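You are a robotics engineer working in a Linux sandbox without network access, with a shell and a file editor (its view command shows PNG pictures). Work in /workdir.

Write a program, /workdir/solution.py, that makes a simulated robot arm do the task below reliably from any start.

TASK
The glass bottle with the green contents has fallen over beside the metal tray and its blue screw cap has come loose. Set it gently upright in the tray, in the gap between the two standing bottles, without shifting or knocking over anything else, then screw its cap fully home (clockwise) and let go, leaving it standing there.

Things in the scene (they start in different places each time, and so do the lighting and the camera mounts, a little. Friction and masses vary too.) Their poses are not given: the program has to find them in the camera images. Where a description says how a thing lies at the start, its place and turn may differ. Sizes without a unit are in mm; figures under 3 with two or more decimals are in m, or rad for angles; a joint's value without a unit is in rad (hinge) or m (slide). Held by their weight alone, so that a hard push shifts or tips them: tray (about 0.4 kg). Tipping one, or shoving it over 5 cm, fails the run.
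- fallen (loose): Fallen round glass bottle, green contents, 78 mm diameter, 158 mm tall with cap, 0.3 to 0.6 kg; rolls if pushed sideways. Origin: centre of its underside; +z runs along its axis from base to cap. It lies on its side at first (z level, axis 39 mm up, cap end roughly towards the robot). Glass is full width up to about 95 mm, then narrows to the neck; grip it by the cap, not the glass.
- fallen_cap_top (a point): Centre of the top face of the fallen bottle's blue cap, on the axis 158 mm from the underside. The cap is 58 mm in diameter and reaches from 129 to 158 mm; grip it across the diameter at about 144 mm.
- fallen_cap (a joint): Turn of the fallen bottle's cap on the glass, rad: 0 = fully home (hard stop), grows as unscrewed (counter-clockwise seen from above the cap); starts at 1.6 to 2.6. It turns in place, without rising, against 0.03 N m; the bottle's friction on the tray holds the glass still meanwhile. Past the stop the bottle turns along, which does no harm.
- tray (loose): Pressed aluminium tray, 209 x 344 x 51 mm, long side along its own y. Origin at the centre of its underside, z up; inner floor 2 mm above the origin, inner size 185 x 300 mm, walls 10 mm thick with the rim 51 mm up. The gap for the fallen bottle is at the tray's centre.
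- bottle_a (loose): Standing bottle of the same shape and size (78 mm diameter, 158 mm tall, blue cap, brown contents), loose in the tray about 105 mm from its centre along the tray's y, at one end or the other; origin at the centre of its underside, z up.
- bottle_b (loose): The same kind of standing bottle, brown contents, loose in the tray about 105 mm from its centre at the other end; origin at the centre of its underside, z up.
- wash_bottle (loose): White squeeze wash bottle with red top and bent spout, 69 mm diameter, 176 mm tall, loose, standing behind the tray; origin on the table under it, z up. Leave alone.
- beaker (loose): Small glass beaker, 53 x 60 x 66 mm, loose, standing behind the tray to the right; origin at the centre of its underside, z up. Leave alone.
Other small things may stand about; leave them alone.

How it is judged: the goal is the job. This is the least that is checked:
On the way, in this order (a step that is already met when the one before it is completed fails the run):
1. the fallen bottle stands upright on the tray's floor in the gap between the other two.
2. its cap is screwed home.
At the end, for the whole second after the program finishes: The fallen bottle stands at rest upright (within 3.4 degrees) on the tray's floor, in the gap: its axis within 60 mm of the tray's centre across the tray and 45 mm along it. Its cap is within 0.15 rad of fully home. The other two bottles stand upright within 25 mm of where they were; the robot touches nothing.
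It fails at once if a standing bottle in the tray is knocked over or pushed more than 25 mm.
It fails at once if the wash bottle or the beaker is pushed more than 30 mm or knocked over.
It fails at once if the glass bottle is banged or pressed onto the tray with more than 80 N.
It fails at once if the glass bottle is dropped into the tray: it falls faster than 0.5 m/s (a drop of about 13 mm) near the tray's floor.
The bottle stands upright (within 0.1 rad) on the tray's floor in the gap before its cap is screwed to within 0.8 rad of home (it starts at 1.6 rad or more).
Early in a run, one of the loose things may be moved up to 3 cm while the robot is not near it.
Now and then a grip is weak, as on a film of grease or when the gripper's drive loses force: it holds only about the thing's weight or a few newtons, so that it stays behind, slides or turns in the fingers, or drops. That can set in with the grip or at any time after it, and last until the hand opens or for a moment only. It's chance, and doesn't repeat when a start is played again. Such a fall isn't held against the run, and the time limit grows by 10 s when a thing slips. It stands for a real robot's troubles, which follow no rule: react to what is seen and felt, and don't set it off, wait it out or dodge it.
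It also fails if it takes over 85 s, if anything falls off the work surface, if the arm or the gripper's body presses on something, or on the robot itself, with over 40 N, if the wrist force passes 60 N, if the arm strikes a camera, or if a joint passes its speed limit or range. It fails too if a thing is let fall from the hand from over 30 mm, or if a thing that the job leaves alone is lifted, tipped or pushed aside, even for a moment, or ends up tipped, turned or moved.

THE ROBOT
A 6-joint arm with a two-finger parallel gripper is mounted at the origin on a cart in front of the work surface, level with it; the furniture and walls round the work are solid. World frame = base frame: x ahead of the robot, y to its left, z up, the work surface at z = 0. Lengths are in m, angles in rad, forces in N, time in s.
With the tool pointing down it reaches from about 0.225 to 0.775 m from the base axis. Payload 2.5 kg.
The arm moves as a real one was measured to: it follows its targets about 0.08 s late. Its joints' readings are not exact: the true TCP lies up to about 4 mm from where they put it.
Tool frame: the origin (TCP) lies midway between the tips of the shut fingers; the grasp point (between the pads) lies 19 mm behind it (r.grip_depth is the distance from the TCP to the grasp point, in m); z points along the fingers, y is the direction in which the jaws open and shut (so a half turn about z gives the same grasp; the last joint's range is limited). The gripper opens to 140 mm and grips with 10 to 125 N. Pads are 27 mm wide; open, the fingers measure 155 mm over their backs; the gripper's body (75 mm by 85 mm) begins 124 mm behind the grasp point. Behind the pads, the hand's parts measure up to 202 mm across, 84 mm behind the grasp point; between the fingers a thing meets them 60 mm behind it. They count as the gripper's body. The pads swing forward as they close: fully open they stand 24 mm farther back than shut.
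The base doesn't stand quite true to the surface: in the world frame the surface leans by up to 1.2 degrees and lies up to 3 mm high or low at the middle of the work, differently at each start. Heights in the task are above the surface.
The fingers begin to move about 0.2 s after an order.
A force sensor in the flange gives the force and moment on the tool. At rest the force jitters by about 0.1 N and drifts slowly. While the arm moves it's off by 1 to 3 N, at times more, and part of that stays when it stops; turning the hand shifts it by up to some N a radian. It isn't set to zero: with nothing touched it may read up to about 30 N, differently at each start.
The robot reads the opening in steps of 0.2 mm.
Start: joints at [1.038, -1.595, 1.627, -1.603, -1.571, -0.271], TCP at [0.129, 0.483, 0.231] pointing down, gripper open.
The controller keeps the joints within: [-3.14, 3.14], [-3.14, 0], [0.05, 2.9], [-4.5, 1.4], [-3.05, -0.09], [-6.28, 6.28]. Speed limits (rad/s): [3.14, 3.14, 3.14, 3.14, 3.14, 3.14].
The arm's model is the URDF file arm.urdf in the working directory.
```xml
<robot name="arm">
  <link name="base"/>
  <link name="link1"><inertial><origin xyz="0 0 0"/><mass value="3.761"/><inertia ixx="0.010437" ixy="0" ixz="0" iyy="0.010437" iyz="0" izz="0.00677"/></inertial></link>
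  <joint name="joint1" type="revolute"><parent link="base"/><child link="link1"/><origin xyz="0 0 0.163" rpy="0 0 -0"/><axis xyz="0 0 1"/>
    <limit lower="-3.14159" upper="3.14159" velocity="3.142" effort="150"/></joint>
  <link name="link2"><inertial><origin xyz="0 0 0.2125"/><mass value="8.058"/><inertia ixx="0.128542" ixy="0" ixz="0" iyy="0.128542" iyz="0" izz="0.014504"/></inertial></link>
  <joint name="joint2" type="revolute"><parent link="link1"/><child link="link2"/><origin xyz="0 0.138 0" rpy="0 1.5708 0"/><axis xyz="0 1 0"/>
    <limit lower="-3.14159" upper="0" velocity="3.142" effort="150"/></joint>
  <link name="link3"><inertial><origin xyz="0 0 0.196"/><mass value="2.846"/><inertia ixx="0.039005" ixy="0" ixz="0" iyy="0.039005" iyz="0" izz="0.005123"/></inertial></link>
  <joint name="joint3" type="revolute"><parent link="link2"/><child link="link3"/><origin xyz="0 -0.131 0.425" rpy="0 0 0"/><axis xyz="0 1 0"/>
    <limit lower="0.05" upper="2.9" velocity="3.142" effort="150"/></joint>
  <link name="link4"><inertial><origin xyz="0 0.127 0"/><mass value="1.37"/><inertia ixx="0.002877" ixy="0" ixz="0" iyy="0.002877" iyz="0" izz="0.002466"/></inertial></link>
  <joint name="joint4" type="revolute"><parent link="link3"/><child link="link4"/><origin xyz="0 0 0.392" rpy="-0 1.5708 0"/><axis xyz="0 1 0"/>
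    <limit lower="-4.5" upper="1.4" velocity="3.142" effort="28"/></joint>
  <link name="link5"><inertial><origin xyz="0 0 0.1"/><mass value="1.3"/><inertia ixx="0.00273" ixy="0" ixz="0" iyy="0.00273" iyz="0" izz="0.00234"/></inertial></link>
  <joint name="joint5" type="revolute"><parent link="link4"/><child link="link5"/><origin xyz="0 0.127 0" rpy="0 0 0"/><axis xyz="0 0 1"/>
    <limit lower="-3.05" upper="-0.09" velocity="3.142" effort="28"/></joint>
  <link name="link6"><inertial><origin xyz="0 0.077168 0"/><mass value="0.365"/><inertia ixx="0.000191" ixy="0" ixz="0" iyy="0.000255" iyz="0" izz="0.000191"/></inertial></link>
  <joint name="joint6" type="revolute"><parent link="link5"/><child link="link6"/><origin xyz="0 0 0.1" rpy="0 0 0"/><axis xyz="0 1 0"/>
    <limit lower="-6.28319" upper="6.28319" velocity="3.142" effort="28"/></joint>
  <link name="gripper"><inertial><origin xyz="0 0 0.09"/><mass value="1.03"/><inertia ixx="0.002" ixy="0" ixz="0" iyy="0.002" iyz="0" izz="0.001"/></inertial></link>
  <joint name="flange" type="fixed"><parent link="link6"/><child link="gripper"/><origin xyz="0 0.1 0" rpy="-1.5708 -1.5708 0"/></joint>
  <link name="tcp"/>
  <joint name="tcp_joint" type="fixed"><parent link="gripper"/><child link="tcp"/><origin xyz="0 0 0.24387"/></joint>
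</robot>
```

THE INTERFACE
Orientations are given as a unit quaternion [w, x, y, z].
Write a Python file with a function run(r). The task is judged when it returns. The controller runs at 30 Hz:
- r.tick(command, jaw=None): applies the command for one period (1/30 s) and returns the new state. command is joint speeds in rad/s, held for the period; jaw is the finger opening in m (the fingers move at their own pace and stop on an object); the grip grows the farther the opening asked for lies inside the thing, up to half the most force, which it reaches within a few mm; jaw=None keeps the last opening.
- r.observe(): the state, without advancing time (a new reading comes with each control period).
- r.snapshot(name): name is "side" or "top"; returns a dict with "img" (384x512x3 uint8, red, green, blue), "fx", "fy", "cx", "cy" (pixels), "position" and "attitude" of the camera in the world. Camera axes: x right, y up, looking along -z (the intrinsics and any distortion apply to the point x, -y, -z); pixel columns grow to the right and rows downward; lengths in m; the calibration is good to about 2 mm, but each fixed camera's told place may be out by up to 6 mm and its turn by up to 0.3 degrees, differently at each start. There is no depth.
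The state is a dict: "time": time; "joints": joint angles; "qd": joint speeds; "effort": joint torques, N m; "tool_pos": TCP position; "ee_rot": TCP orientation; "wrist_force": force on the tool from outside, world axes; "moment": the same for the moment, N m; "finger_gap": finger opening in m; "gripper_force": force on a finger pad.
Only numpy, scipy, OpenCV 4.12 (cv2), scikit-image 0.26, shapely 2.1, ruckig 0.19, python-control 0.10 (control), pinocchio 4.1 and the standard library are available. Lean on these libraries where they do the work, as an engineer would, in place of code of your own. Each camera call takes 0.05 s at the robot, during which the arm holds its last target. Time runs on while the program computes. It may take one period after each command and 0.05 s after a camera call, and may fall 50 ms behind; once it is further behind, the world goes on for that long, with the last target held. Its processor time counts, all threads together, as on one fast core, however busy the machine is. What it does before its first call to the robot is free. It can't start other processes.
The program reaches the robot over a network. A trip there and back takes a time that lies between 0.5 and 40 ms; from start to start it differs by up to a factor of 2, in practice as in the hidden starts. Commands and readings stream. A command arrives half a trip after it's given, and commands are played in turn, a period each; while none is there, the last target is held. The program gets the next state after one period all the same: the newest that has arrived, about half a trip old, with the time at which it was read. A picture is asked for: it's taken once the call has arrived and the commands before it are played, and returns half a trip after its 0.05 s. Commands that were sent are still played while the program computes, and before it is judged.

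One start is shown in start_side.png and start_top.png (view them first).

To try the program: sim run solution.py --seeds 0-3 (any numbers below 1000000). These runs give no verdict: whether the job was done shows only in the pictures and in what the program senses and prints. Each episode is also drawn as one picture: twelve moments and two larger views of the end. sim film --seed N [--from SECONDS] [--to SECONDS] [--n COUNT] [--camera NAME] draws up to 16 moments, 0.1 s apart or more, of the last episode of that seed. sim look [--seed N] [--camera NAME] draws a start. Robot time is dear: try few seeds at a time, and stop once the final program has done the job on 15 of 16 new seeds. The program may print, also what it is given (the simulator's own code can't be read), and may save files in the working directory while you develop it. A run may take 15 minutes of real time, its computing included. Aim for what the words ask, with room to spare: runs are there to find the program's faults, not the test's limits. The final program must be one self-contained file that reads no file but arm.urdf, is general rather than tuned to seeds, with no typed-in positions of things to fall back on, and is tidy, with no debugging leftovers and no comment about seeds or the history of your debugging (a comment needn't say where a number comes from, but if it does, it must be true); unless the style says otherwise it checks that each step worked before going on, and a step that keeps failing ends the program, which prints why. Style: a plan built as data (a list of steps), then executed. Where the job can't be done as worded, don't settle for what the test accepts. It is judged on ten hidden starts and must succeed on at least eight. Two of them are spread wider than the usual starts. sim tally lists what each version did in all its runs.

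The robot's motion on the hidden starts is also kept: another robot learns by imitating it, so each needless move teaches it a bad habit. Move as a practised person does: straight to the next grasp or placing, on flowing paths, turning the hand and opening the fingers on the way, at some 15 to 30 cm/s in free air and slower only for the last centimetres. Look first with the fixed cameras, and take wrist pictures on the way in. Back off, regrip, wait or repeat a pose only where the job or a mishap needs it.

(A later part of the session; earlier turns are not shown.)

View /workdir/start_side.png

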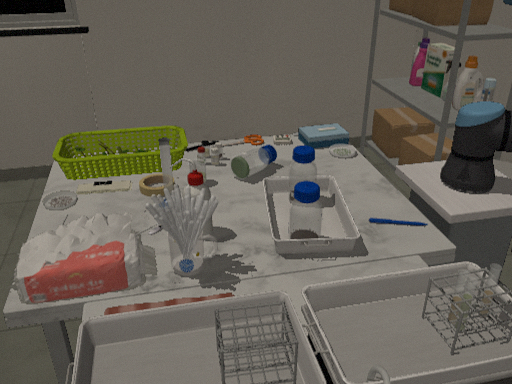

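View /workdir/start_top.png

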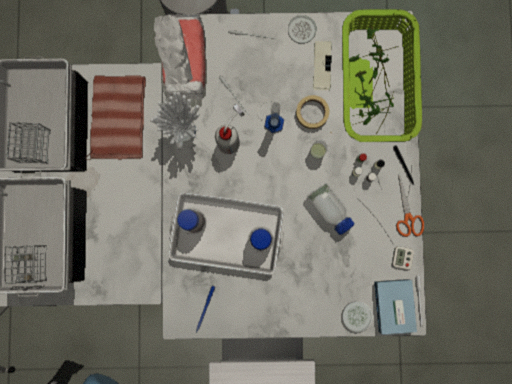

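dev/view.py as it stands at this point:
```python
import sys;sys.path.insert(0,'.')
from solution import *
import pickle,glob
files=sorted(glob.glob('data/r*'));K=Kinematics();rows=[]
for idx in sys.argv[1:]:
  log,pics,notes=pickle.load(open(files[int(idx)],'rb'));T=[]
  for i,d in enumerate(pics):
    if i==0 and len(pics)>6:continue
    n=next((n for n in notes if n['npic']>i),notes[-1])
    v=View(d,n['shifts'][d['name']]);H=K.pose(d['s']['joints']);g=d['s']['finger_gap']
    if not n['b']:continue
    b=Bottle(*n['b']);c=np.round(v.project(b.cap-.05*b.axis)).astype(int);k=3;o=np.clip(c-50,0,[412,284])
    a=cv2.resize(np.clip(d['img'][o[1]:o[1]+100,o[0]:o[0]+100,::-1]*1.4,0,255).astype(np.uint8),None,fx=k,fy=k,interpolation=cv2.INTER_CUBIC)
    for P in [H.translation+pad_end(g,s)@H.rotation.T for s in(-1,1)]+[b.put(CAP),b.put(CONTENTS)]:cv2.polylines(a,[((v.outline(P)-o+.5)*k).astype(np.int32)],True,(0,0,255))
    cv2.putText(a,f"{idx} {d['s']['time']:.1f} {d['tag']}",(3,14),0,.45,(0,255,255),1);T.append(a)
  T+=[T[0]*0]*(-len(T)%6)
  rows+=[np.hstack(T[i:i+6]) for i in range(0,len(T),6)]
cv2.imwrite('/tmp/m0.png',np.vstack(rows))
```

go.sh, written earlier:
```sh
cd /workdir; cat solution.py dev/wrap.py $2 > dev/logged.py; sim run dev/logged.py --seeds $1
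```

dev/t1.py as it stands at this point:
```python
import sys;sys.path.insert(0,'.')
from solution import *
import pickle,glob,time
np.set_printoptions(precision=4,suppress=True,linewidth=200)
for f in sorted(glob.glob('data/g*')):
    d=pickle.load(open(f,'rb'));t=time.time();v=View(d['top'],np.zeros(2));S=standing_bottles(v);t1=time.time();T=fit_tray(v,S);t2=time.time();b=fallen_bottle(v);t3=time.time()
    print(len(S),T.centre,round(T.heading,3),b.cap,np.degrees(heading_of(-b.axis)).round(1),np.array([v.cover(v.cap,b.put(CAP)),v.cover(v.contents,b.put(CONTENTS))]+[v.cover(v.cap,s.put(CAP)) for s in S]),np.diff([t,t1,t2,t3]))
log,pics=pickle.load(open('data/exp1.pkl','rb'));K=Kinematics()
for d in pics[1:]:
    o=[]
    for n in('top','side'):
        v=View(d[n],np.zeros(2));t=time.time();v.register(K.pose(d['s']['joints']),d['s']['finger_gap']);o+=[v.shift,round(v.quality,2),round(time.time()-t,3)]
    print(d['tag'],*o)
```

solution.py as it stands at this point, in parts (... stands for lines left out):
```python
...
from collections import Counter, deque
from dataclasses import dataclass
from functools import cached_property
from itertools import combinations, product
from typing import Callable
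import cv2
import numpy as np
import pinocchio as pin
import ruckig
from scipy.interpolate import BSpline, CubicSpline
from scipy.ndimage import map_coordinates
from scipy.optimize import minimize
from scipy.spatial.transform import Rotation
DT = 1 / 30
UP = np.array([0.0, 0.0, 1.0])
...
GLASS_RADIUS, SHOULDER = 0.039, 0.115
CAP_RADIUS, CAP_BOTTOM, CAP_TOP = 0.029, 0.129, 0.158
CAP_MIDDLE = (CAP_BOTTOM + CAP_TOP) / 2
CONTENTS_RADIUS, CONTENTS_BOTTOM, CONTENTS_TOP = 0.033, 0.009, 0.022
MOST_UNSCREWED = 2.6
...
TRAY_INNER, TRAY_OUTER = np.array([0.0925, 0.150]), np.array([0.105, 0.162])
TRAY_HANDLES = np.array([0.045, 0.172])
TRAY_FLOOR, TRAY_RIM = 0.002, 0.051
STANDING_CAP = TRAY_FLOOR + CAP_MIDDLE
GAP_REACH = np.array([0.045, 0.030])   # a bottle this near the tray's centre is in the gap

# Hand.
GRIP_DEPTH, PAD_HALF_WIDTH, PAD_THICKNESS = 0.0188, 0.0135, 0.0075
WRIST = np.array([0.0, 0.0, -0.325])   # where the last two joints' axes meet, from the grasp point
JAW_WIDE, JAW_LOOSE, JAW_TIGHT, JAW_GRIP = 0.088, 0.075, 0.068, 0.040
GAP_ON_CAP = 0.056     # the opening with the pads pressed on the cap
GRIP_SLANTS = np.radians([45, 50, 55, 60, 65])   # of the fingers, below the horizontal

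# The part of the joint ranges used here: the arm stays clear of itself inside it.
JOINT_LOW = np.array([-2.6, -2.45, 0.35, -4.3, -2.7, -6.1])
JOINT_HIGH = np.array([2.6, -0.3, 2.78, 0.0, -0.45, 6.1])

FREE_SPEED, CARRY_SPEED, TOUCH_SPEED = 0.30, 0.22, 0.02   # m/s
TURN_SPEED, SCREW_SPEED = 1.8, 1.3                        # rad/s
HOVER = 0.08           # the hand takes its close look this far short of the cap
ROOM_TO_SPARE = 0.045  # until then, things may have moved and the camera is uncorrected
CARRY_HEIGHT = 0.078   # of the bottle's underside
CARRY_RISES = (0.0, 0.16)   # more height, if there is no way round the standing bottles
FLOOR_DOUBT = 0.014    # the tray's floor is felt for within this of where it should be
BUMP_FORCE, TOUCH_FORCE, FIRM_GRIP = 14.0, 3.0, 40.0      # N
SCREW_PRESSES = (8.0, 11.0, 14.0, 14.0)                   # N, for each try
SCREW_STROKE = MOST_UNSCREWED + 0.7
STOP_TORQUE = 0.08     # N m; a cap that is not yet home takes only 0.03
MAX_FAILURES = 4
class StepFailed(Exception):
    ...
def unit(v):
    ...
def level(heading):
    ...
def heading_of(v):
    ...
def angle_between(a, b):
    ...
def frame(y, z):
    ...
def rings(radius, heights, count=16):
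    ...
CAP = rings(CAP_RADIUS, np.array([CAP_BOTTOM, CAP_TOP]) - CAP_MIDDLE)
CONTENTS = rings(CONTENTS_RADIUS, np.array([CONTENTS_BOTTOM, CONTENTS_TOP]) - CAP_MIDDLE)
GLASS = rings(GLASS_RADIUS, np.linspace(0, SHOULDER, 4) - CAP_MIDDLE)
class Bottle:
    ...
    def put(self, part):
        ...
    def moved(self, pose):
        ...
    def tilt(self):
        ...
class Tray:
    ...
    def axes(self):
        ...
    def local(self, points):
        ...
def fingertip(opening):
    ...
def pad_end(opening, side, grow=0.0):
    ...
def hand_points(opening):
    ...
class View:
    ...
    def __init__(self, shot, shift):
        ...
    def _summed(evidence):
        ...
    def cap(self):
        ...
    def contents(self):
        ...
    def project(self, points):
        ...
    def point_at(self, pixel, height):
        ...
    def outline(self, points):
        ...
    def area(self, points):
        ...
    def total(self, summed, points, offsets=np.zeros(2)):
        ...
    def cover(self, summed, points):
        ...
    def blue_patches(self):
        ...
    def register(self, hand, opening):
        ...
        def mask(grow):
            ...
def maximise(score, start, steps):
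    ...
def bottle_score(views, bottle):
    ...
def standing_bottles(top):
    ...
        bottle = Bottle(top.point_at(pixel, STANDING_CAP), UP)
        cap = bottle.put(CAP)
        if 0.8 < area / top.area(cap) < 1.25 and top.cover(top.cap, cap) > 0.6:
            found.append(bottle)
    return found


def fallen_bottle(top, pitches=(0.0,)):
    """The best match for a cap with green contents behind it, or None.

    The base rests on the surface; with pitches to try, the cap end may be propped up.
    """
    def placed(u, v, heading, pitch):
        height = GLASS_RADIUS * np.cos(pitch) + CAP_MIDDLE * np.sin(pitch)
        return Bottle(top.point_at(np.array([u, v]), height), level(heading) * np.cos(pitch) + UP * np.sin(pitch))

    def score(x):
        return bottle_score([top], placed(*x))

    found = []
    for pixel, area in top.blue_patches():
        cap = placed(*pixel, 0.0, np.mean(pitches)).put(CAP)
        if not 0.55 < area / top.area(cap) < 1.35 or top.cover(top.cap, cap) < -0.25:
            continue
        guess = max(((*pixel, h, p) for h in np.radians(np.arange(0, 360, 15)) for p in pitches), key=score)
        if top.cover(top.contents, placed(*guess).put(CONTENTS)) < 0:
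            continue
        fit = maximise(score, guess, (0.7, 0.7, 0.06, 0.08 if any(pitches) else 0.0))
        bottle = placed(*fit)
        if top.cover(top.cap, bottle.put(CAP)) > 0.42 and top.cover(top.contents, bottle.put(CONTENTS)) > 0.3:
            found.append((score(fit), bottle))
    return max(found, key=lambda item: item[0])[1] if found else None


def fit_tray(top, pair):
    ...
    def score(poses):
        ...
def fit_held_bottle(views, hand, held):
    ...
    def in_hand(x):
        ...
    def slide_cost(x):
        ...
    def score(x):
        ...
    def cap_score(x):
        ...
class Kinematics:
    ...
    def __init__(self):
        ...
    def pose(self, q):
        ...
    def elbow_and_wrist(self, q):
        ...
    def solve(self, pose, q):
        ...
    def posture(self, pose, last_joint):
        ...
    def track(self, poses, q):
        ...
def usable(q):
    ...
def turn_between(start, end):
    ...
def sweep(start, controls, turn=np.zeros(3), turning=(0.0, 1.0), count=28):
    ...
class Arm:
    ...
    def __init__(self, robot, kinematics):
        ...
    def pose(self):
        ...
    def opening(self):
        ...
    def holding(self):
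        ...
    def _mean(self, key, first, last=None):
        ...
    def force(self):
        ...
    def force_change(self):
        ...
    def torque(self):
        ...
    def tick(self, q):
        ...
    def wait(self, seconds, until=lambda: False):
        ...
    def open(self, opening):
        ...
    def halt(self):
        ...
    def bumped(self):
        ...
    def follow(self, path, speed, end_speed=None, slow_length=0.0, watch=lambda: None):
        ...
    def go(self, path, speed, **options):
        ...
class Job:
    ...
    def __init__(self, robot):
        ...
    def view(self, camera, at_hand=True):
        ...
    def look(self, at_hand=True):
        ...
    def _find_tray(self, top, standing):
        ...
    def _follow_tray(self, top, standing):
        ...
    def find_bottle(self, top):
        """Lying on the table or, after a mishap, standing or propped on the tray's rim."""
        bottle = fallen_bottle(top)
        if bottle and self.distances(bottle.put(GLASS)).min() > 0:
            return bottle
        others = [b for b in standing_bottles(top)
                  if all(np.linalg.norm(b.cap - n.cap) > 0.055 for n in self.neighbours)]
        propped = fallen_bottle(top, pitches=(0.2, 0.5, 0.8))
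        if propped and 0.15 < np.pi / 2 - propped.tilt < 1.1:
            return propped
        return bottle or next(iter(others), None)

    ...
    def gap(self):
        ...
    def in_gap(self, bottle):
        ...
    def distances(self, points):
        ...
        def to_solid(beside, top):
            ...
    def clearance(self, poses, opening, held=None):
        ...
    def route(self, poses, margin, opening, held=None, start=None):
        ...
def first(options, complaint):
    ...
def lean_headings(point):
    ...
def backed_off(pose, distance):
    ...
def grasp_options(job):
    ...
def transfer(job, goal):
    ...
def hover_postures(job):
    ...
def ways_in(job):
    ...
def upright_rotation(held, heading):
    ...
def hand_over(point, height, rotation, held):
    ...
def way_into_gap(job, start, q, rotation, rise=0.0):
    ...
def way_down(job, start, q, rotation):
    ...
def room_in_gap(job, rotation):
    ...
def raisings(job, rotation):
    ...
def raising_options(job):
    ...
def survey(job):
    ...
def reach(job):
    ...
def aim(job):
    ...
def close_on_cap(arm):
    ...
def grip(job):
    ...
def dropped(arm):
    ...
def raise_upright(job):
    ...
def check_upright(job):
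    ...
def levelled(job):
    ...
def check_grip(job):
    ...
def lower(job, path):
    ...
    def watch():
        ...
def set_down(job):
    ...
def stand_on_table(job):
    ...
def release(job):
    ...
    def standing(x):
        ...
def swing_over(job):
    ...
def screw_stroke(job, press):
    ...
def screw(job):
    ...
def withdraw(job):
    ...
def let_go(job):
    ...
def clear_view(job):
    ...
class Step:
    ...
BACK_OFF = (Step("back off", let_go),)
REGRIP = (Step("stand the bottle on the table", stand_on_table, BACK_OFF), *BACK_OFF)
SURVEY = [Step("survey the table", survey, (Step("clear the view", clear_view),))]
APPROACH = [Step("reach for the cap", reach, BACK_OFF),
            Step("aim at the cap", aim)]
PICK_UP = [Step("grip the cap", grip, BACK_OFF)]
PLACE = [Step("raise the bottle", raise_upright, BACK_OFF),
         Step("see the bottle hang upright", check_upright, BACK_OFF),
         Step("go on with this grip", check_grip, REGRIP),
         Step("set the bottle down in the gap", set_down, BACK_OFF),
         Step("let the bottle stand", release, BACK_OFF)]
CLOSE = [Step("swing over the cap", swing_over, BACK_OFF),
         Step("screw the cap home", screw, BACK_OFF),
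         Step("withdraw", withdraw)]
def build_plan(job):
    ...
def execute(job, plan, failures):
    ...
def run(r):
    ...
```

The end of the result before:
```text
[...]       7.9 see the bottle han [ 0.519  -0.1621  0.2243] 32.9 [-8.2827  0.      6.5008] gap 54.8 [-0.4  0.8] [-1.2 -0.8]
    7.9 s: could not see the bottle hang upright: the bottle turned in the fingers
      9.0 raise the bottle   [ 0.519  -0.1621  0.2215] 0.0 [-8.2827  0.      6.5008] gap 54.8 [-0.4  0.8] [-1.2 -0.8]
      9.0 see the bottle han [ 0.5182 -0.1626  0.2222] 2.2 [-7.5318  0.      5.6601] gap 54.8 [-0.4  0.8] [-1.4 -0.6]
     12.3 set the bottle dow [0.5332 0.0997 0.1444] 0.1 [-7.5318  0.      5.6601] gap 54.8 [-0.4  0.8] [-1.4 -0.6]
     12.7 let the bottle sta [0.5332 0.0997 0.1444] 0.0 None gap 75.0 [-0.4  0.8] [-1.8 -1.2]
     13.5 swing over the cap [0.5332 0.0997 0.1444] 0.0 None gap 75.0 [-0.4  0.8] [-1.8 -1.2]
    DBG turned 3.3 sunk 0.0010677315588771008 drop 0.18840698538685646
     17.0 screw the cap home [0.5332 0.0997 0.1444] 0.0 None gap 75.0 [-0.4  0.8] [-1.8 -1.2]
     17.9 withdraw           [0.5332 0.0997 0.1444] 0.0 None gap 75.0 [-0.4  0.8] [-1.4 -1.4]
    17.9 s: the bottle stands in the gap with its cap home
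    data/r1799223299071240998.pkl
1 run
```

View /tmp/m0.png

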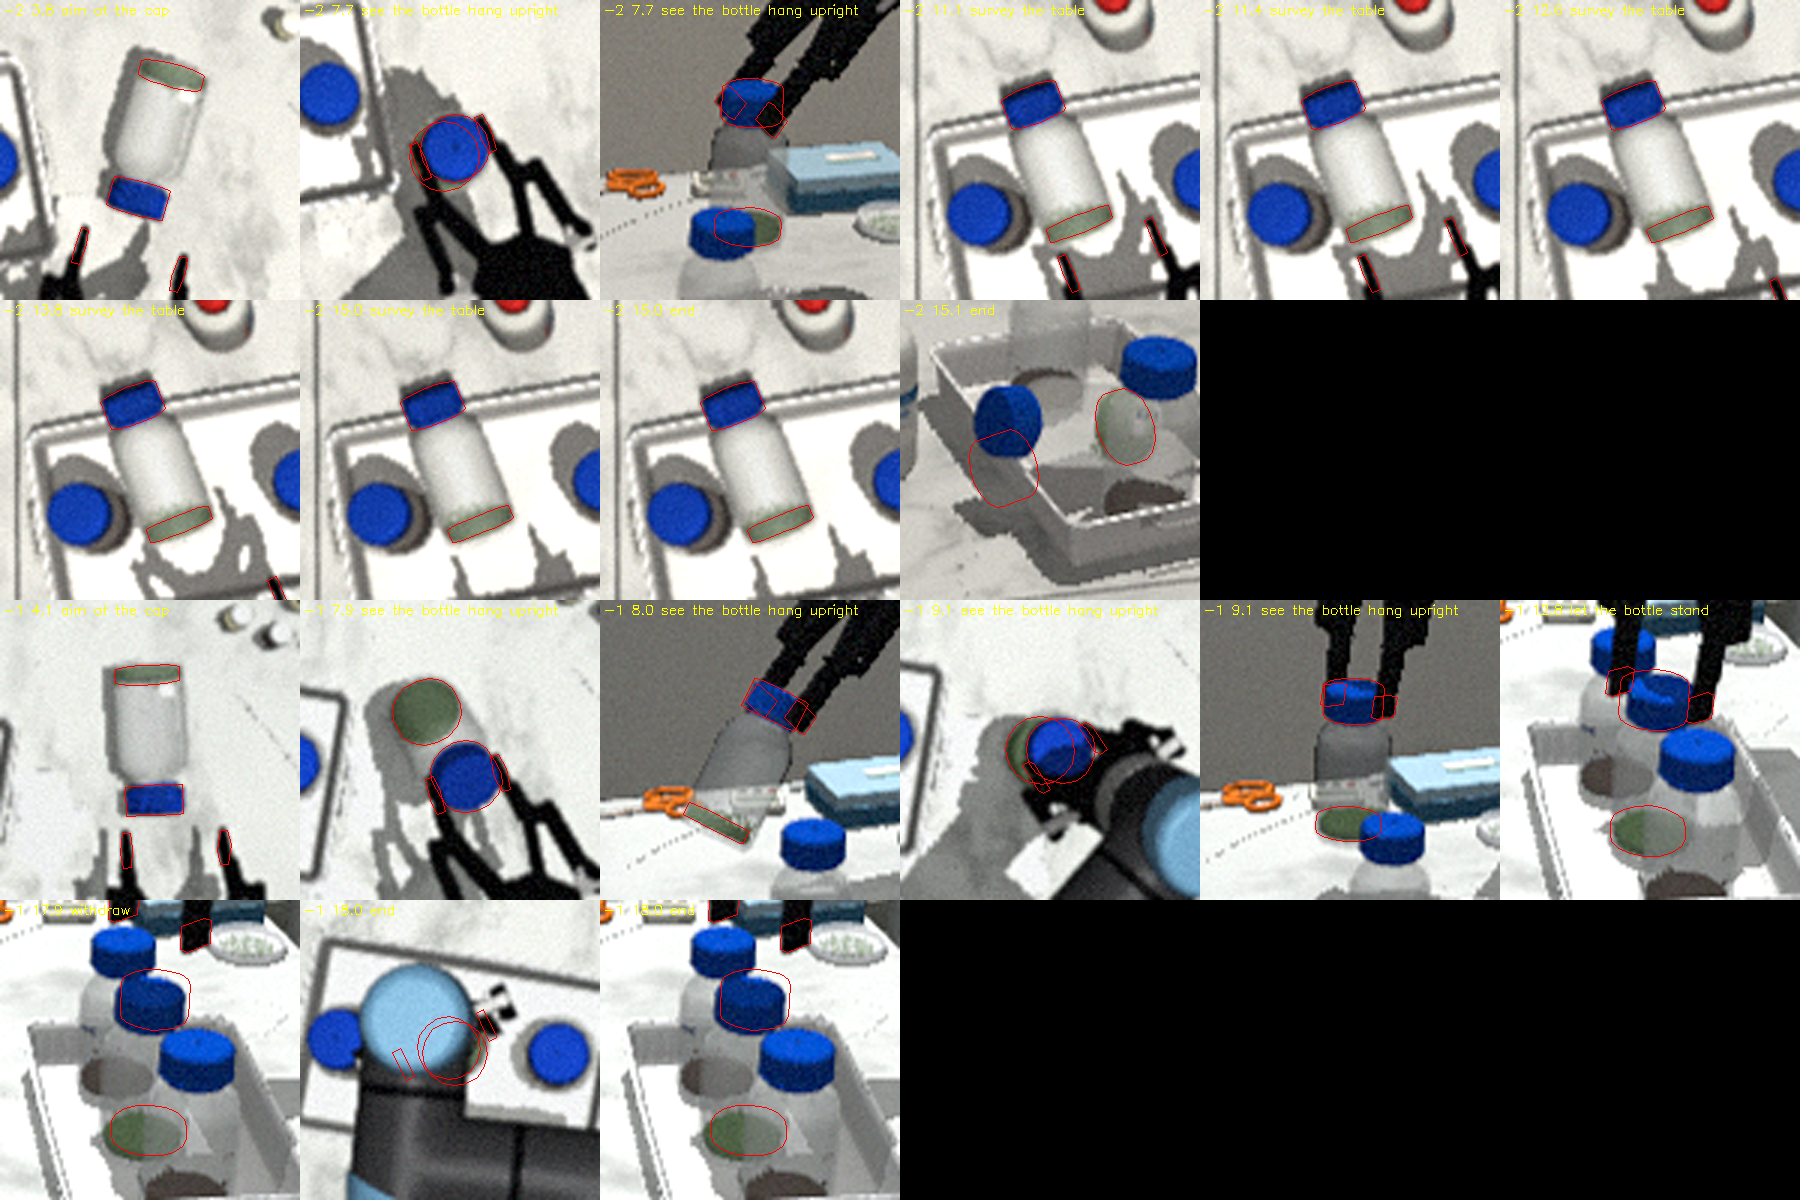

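```bash
cd /workdir; python - <<'E'
s=open('solution.py').read()
def rep(a,b):
    global s
    assert a in s,a
    s=s.replace(a,b)
def between(a,b,new):
    global s
    i=s.index(a);j=s.index(b,i);s=s[:i]+new+s[j:]
rep("def fallen_bottle(top, pitches=(0.0,)):","def fallen_bottle(views, pitches=(0.0,)):")
rep('''may be propped up.
    """
''','''may be propped up.
    """
    top = views[0]

''')
rep("bottle_score([top], placed(*x))","bottle_score(views, placed(*x))")
between("        bottle = fallen_bottle(top)","    @property\n    def gap",'''        lying = fallen_bottle([top])
        if lying and self.distances(lying.put(np.vstack([GLASS, CAP]))).min() > 0:
            return lying
        views = [top, self.view("side", at_hand=False)]
        options = [b for b in standing_bottles(top)
                   if all(np.linalg.norm(b.cap - n.cap) > 0.055 for n in self.neighbours)]
        propped = fallen_bottle(views, pitches=(0.2, 0.5, 0.8))
        if propped and 0.35 < propped.tilt < 1.45:
            options.append(propped)
        if lying:
            options.append(lying)
        return max(options, key=lambda b: bottle_score(views, b), default=None)

''')
rep("[45, 50, 55, 60, 65]","[45, 50, 55, 60, 65, 75]")
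open('solution.py','w').write(s)
E
sed -i 's/fallen_bottle(v)/fallen_bottle([v])/' dev/t1.py
F='grep -v drawn\|printed\|go.on'
t(){ (cat dev/h_common.py; echo "HOOK=mkhook($2)") > dev/h1.py; echo "== $2"; bash dev/go.sh $1 dev/h1.py | $F | cut -c1-130; }
t 14 "'set the',1.05,0.5,.0590"; t 1 "'set the',0.9,0.5,.0590"; t 2 "'set the',1.6,0.5,.0590";  python dev/view.py -3 -2 -1
```

View /tmp/m0.png

```text
== 'set the',1.05,0.5,.0590
seed 14: ran (27.0 s, 0.25 s of it while the program computed)
  peaks (forces smoothed over 0.04 s; joint_speed as a share of its limit): {'wrist_N': 9.64, 'joint_speed': 0.56}
      0.0 survey the table   [ 0.5441 -0.1375  0.039 ] 90.0 None gap 139.9 [0. 0.] [0. 0.]
      3.7 reach for the cap  [ 0.5441 -0.1375  0.039 ] 90.0 None gap 88.0 [0. 0.] [0. 0.]
      3.7 aim at the cap     [ 0.5722 -0.1441  0.039 ] 90.0 None gap 88.0 [-1.4  1.8] [0. 0.]
      5.5 grip the cap       [ 0.5722 -0.1441  0.039 ] 90.0 [1.0607 0.     1.0607] gap 55.2 [-1.4  1.8] [0. 0.]
      7.7 raise the bottle   [ 0.5436 -0.103   0.2215] 0.0 [1.0607 0.     1.0607] gap 55.1 [-1.4  1.8] [0. 0.]
      7.7 see the bottle han [ 0.5439 -0.1029  0.2266] 1.2 [-2.7659  0.     -2.2729] gap 55.1 [-1.2  0.6] [-2.6  0.2]
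    HOOK at 8.700000000000001
      9.5 set the bottle dow [0.5626 0.115  0.1939] 0.0 [-2.7659  0.     -2.2729] gap 40.6 [-1.2  0.6] [-2.6  0.2]
    9.5 s: could not set the bottle down in the gap: the bottle slipped out of the fingers
     11.5 survey the table   [0.6606 0.0981 0.0792] 73.0 None gap 75.0 [-1.2  0.6] [-2.6  0.2]
     13.9 reach for the cap  [0.6606 0.0981 0.0792] 73.0 None gap 88.0 [-1.2  0.6] [-2.6  0.2]
     13.9 aim at the cap     [0.6607 0.098  0.0786] 73.3 None gap 88.0 [-1.4  0.8] [-2.6  0.2]
     15.5 grip the cap       [0.6607 0.098  0.0786] 73.3 [-1.0288  0.      1.0915] gap 55.1 [-1.4  0.8] [-2.6  0.2]
     17.6 raise the bottle   [0.6107 0.0964 0.2215] 0.0 [-1.0288  0.      1.0915] gap 55.1 [-1.4  0.8] [-2.6  0.2]
     17.6 see the bottle han [0.6104 0.0963 0.2201] 0.2 [-2.229   0.      1.8327] gap 55.1 [-1.4  0.4] [-3.   0.2]
     19.7 set the bottle dow [0.565  0.1157 0.1407] 0.0 [-2.229   0.      1.8327] gap 55.1 [-1.4  0.4] [-3.   0.2]
     20.1 let the bottle sta [0.5643 0.116  0.1407] 0.0 None gap 75.0 [-1.4  0.2] [-3.   0.2]
     21.4 swing over the cap [0.5643 0.116  0.1407] 0.0 None gap 75.0 [-1.4  0.2] [-3.   0.2]
    DBG turned 3.0055355567501354 sunk 0.0007838698379547251 drop 0.19859951044123503
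     24.6 screw the cap home [0.5643 0.116  0.1407] 0.0 None gap 75.0 [-1.4  0.2] [-3.   0.2]
     25.6 withdraw           [0.5643 0.116  0.1407] 0.0 None gap 75.0 [-1.4  0.2] [-3.4 -0.6]
    25.6 s: the bottle stands in the gap with its cap home
    data/r1799223392945730884.pkl
1 run
== 'set the',0.9,0.5,.0590
seed 1: ran (36.32 s, 1.43 s of it while the program computed)
  peaks (forces smoothed over 0.04 s; joint_speed as a share of its limit): {'wrist_N': 5.77, 'joint_speed': 0.55}
      0.0 survey the table   [ 0.5169 -0.1728  0.039 ] 90.0 None gap 139.9 [0. 0.] [0. 0.]
      3.8 reach for the cap  [ 0.5169 -0.1728  0.039 ] 90.0 None gap 88.0 [0. 0.] [0. 0.]
      3.8 aim at the cap     [ 0.5231 -0.1775  0.039 ] 90.0 None gap 88.0 [-1.6  2. ] [0. 0.]
      5.4 grip the cap       [ 0.5231 -0.1775  0.039 ] 90.0 [1.0607 0.     1.0607] gap 55.2 [-1.6  2. ] [0. 0.]
      7.4 raise the bottle   [ 0.51   -0.1293  0.2215] 0.0 [1.0607 0.     1.0607] gap 55.2 [-1.6  2. ] [0. 0.]
      7.4 see the bottle han [ 0.5095 -0.1296  0.2236] 0.8 [-0.0417  0.     -0.8719] gap 55.2 [-2.2  1.6] [ 0.4 -0.8]
    HOOK at 8.3417
      9.2 set the bottle dow [0.6219 0.0613 0.1779] 0.0 [-0.0417  0.     -0.8719] gap 40.6 [-2.2  1.6] [ 0.4 -0.8]
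    9.2 s: could not set the bottle down in the gap: the bottle slipped out of the fingers
     11.2 survey the table   [0.7157 0.1135 0.0794] 72.9 None gap 75.0 [-2.2  1.6] [ 0.4 -0.8]
     13.6 reach for the cap  [0.7157 0.1135 0.0794] 72.9 None gap 88.0 [-2.2  1.6] [ 0.4 -0.8]
     13.6 aim at the cap     [0.7157 0.1135 0.0794] 72.9 None gap 88.0 [-2.2  1.6] [ 0.4 -0.8]
    13.6 s: could not aim at the cap: the bottle is no longer where it was
     13.6 survey the table   None None None gap 88.0 [-2.2  1.6] [ 0.4 -0.8]
    13.6 s: could not survey the table: the bottle is not in sight
     17.2 survey the table   [0.716  0.1135 0.0795] 72.9 None gap 88.0 [-2.2  1.6] [ 0.4 -0.8]
     20.7 reach for the cap  [0.716  0.1135 0.0795] 72.9 None gap 88.0 [-2.2  1.6] [ 0.4 -0.8]
     20.7 aim at the cap     [0.716  0.1135 0.0795] 72.9 None gap 88.0 [-2.2  1.6] [ 0.4 -0.8]
    20.7 s: could not aim at the cap: the bottle is no longer where it was
     20.7 survey the table   None None None gap 88.0 [-2.2  1.6] [ 0.4 -0.8]
    20.7 s: could not survey the table: the bottle is not in sight
     24.4 survey the table   [0.7159 0.1134 0.0793] 73.0 None gap 88.0 [-2.2  1.6] [ 0.4 -0.8]
     27.8 reach for the cap  [0.7159 0.1134 0.0793] 73.0 None gap 88.0 [-2.2  1.6] [ 0.4 -0.8]
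     27.8 aim at the cap     [0.7159 0.1134 0.0793] 73.0 None gap 88.0 [-2.2  1.6] [ 0.4 -0.8]
    27.8 s: could not aim at the cap: the bottle is no longer where it was
     27.8 survey the table   None None None gap 88.0 [-2.2  1.6] [ 0.4 -0.8]
    27.8 s: could not survey the table: the bottle is not in sight
     31.4 survey the table   [0.7156 0.1135 0.0793] 73.0 None gap 88.0 [-2.2  1.6] [ 0.4 -0.8]
     34.8 reach for the cap  [0.7156 0.1135 0.0793] 73.0 None gap 88.0 [-2.2  1.6] [ 0.4 -0.8]
     34.8 aim at the cap     [0.7156 0.1135 0.0793] 73.0 None gap 88.0 [-2.2  1.6] [ 0.4 -0.8]
    34.8 s: could not aim at the cap: the bottle is no longer where it was
    giving up: could not aim at the cap in 4 tries
    data/r1799223484062382118.pkl
1 run
== 'set the',1.6,0.5,.0590
seed 2: ran (17.37 s)
  peaks (forces smoothed over 0.04 s; joint_speed as a share of its limit): {'wrist_N': 5.61, 'joint_speed': 0.57}
      0.0 survey the table   [ 0.4206 -0.2495  0.039 ] 90.0 None gap 139.9 [0. 0.] [0. 0.]
      4.0 reach for the cap  [ 0.4206 -0.2495  0.039 ] 90.0 None gap 88.0 [0. 0.] [0. 0.]
      4.0 aim at the cap     [ 0.4339 -0.2371  0.039 ] 90.0 None gap 88.0 [ 0.8 -0.6] [0. 0.]
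      5.7 grip the cap       [ 0.4339 -0.2371  0.039 ] 90.0 [1.0607 0.     1.0607] gap 54.8 [ 0.8 -0.6] [0. 0.]
      8.2 raise the bottle   [ 0.4287 -0.1873  0.2215] 0.0 [1.0607 0.     1.0607] gap 54.6 [ 0.8 -0.6] [0. 0.]
      8.2 see the bottle han [ 0.4336 -0.1837  0.2236] 0.0 [-4.7134  0.      3.8383] gap 54.6 [ 0.4 -1.6] [-1.8  3.4]
    HOOK at 9.7667
     10.6 set the bottle dow [0.5482 0.1124 0.1773] 0.0 [-4.7134  0.      3.8383] gap 40.6 [ 0.4 -1.6] [-1.8  3.4]
    10.6 s: could not set the bottle down in the gap: the bottle slipped out of the fingers
     12.4 survey the table   [0.6418 0.0898 0.039 ] 90.0 None gap 75.0 [ 0.4 -1.6] [-1.8  3.4]
     12.4 reach for the cap  [0.6418 0.0898 0.039 ] 90.0 None gap 75.0 [ 0.4 -1.6] [-1.8  3.4]
    12.4 s: could not reach for the cap: no way to reach the cap
     13.5 survey the table   [0.6425 0.0905 0.039 ] 90.0 None gap 75.0 [ 0.4 -1.6] [-1.8  3.4]
     13.5 reach for the cap  [0.6425 0.0905 0.039 ] 90.0 None gap 75.0 [ 0.4 -1.6] [-1.8  3.4]
    13.5 s: could not reach for the cap: no way to reach the cap
     14.7 survey the table   [0.642  0.0904 0.039 ] 90.0 None gap 75.0 [ 0.4 -1.6] [-1.8  3.4]
     14.7 reach for the cap  [0.642  0.0904 0.039 ] 90.0 None gap 75.0 [ 0.4 -1.6] [-1.8  3.4]
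    14.7 s: could not reach for the cap: no way to reach the cap
     15.9 survey the table   [0.6432 0.091  0.039 ] 90.0 None gap 75.0 [ 0.4 -1.6] [-1.8  3.4]
     15.9 reach for the cap  [0.6432 0.091  0.039 ] 90.0 None gap 75.0 [ 0.4 -1.6] [-1.8  3.4]
    15.9 s: could not reach for the cap: no way to reach the cap
    giving up: could not reach for the cap in 4 tries
    data/r1799223526755678848.pkl
1 run
```

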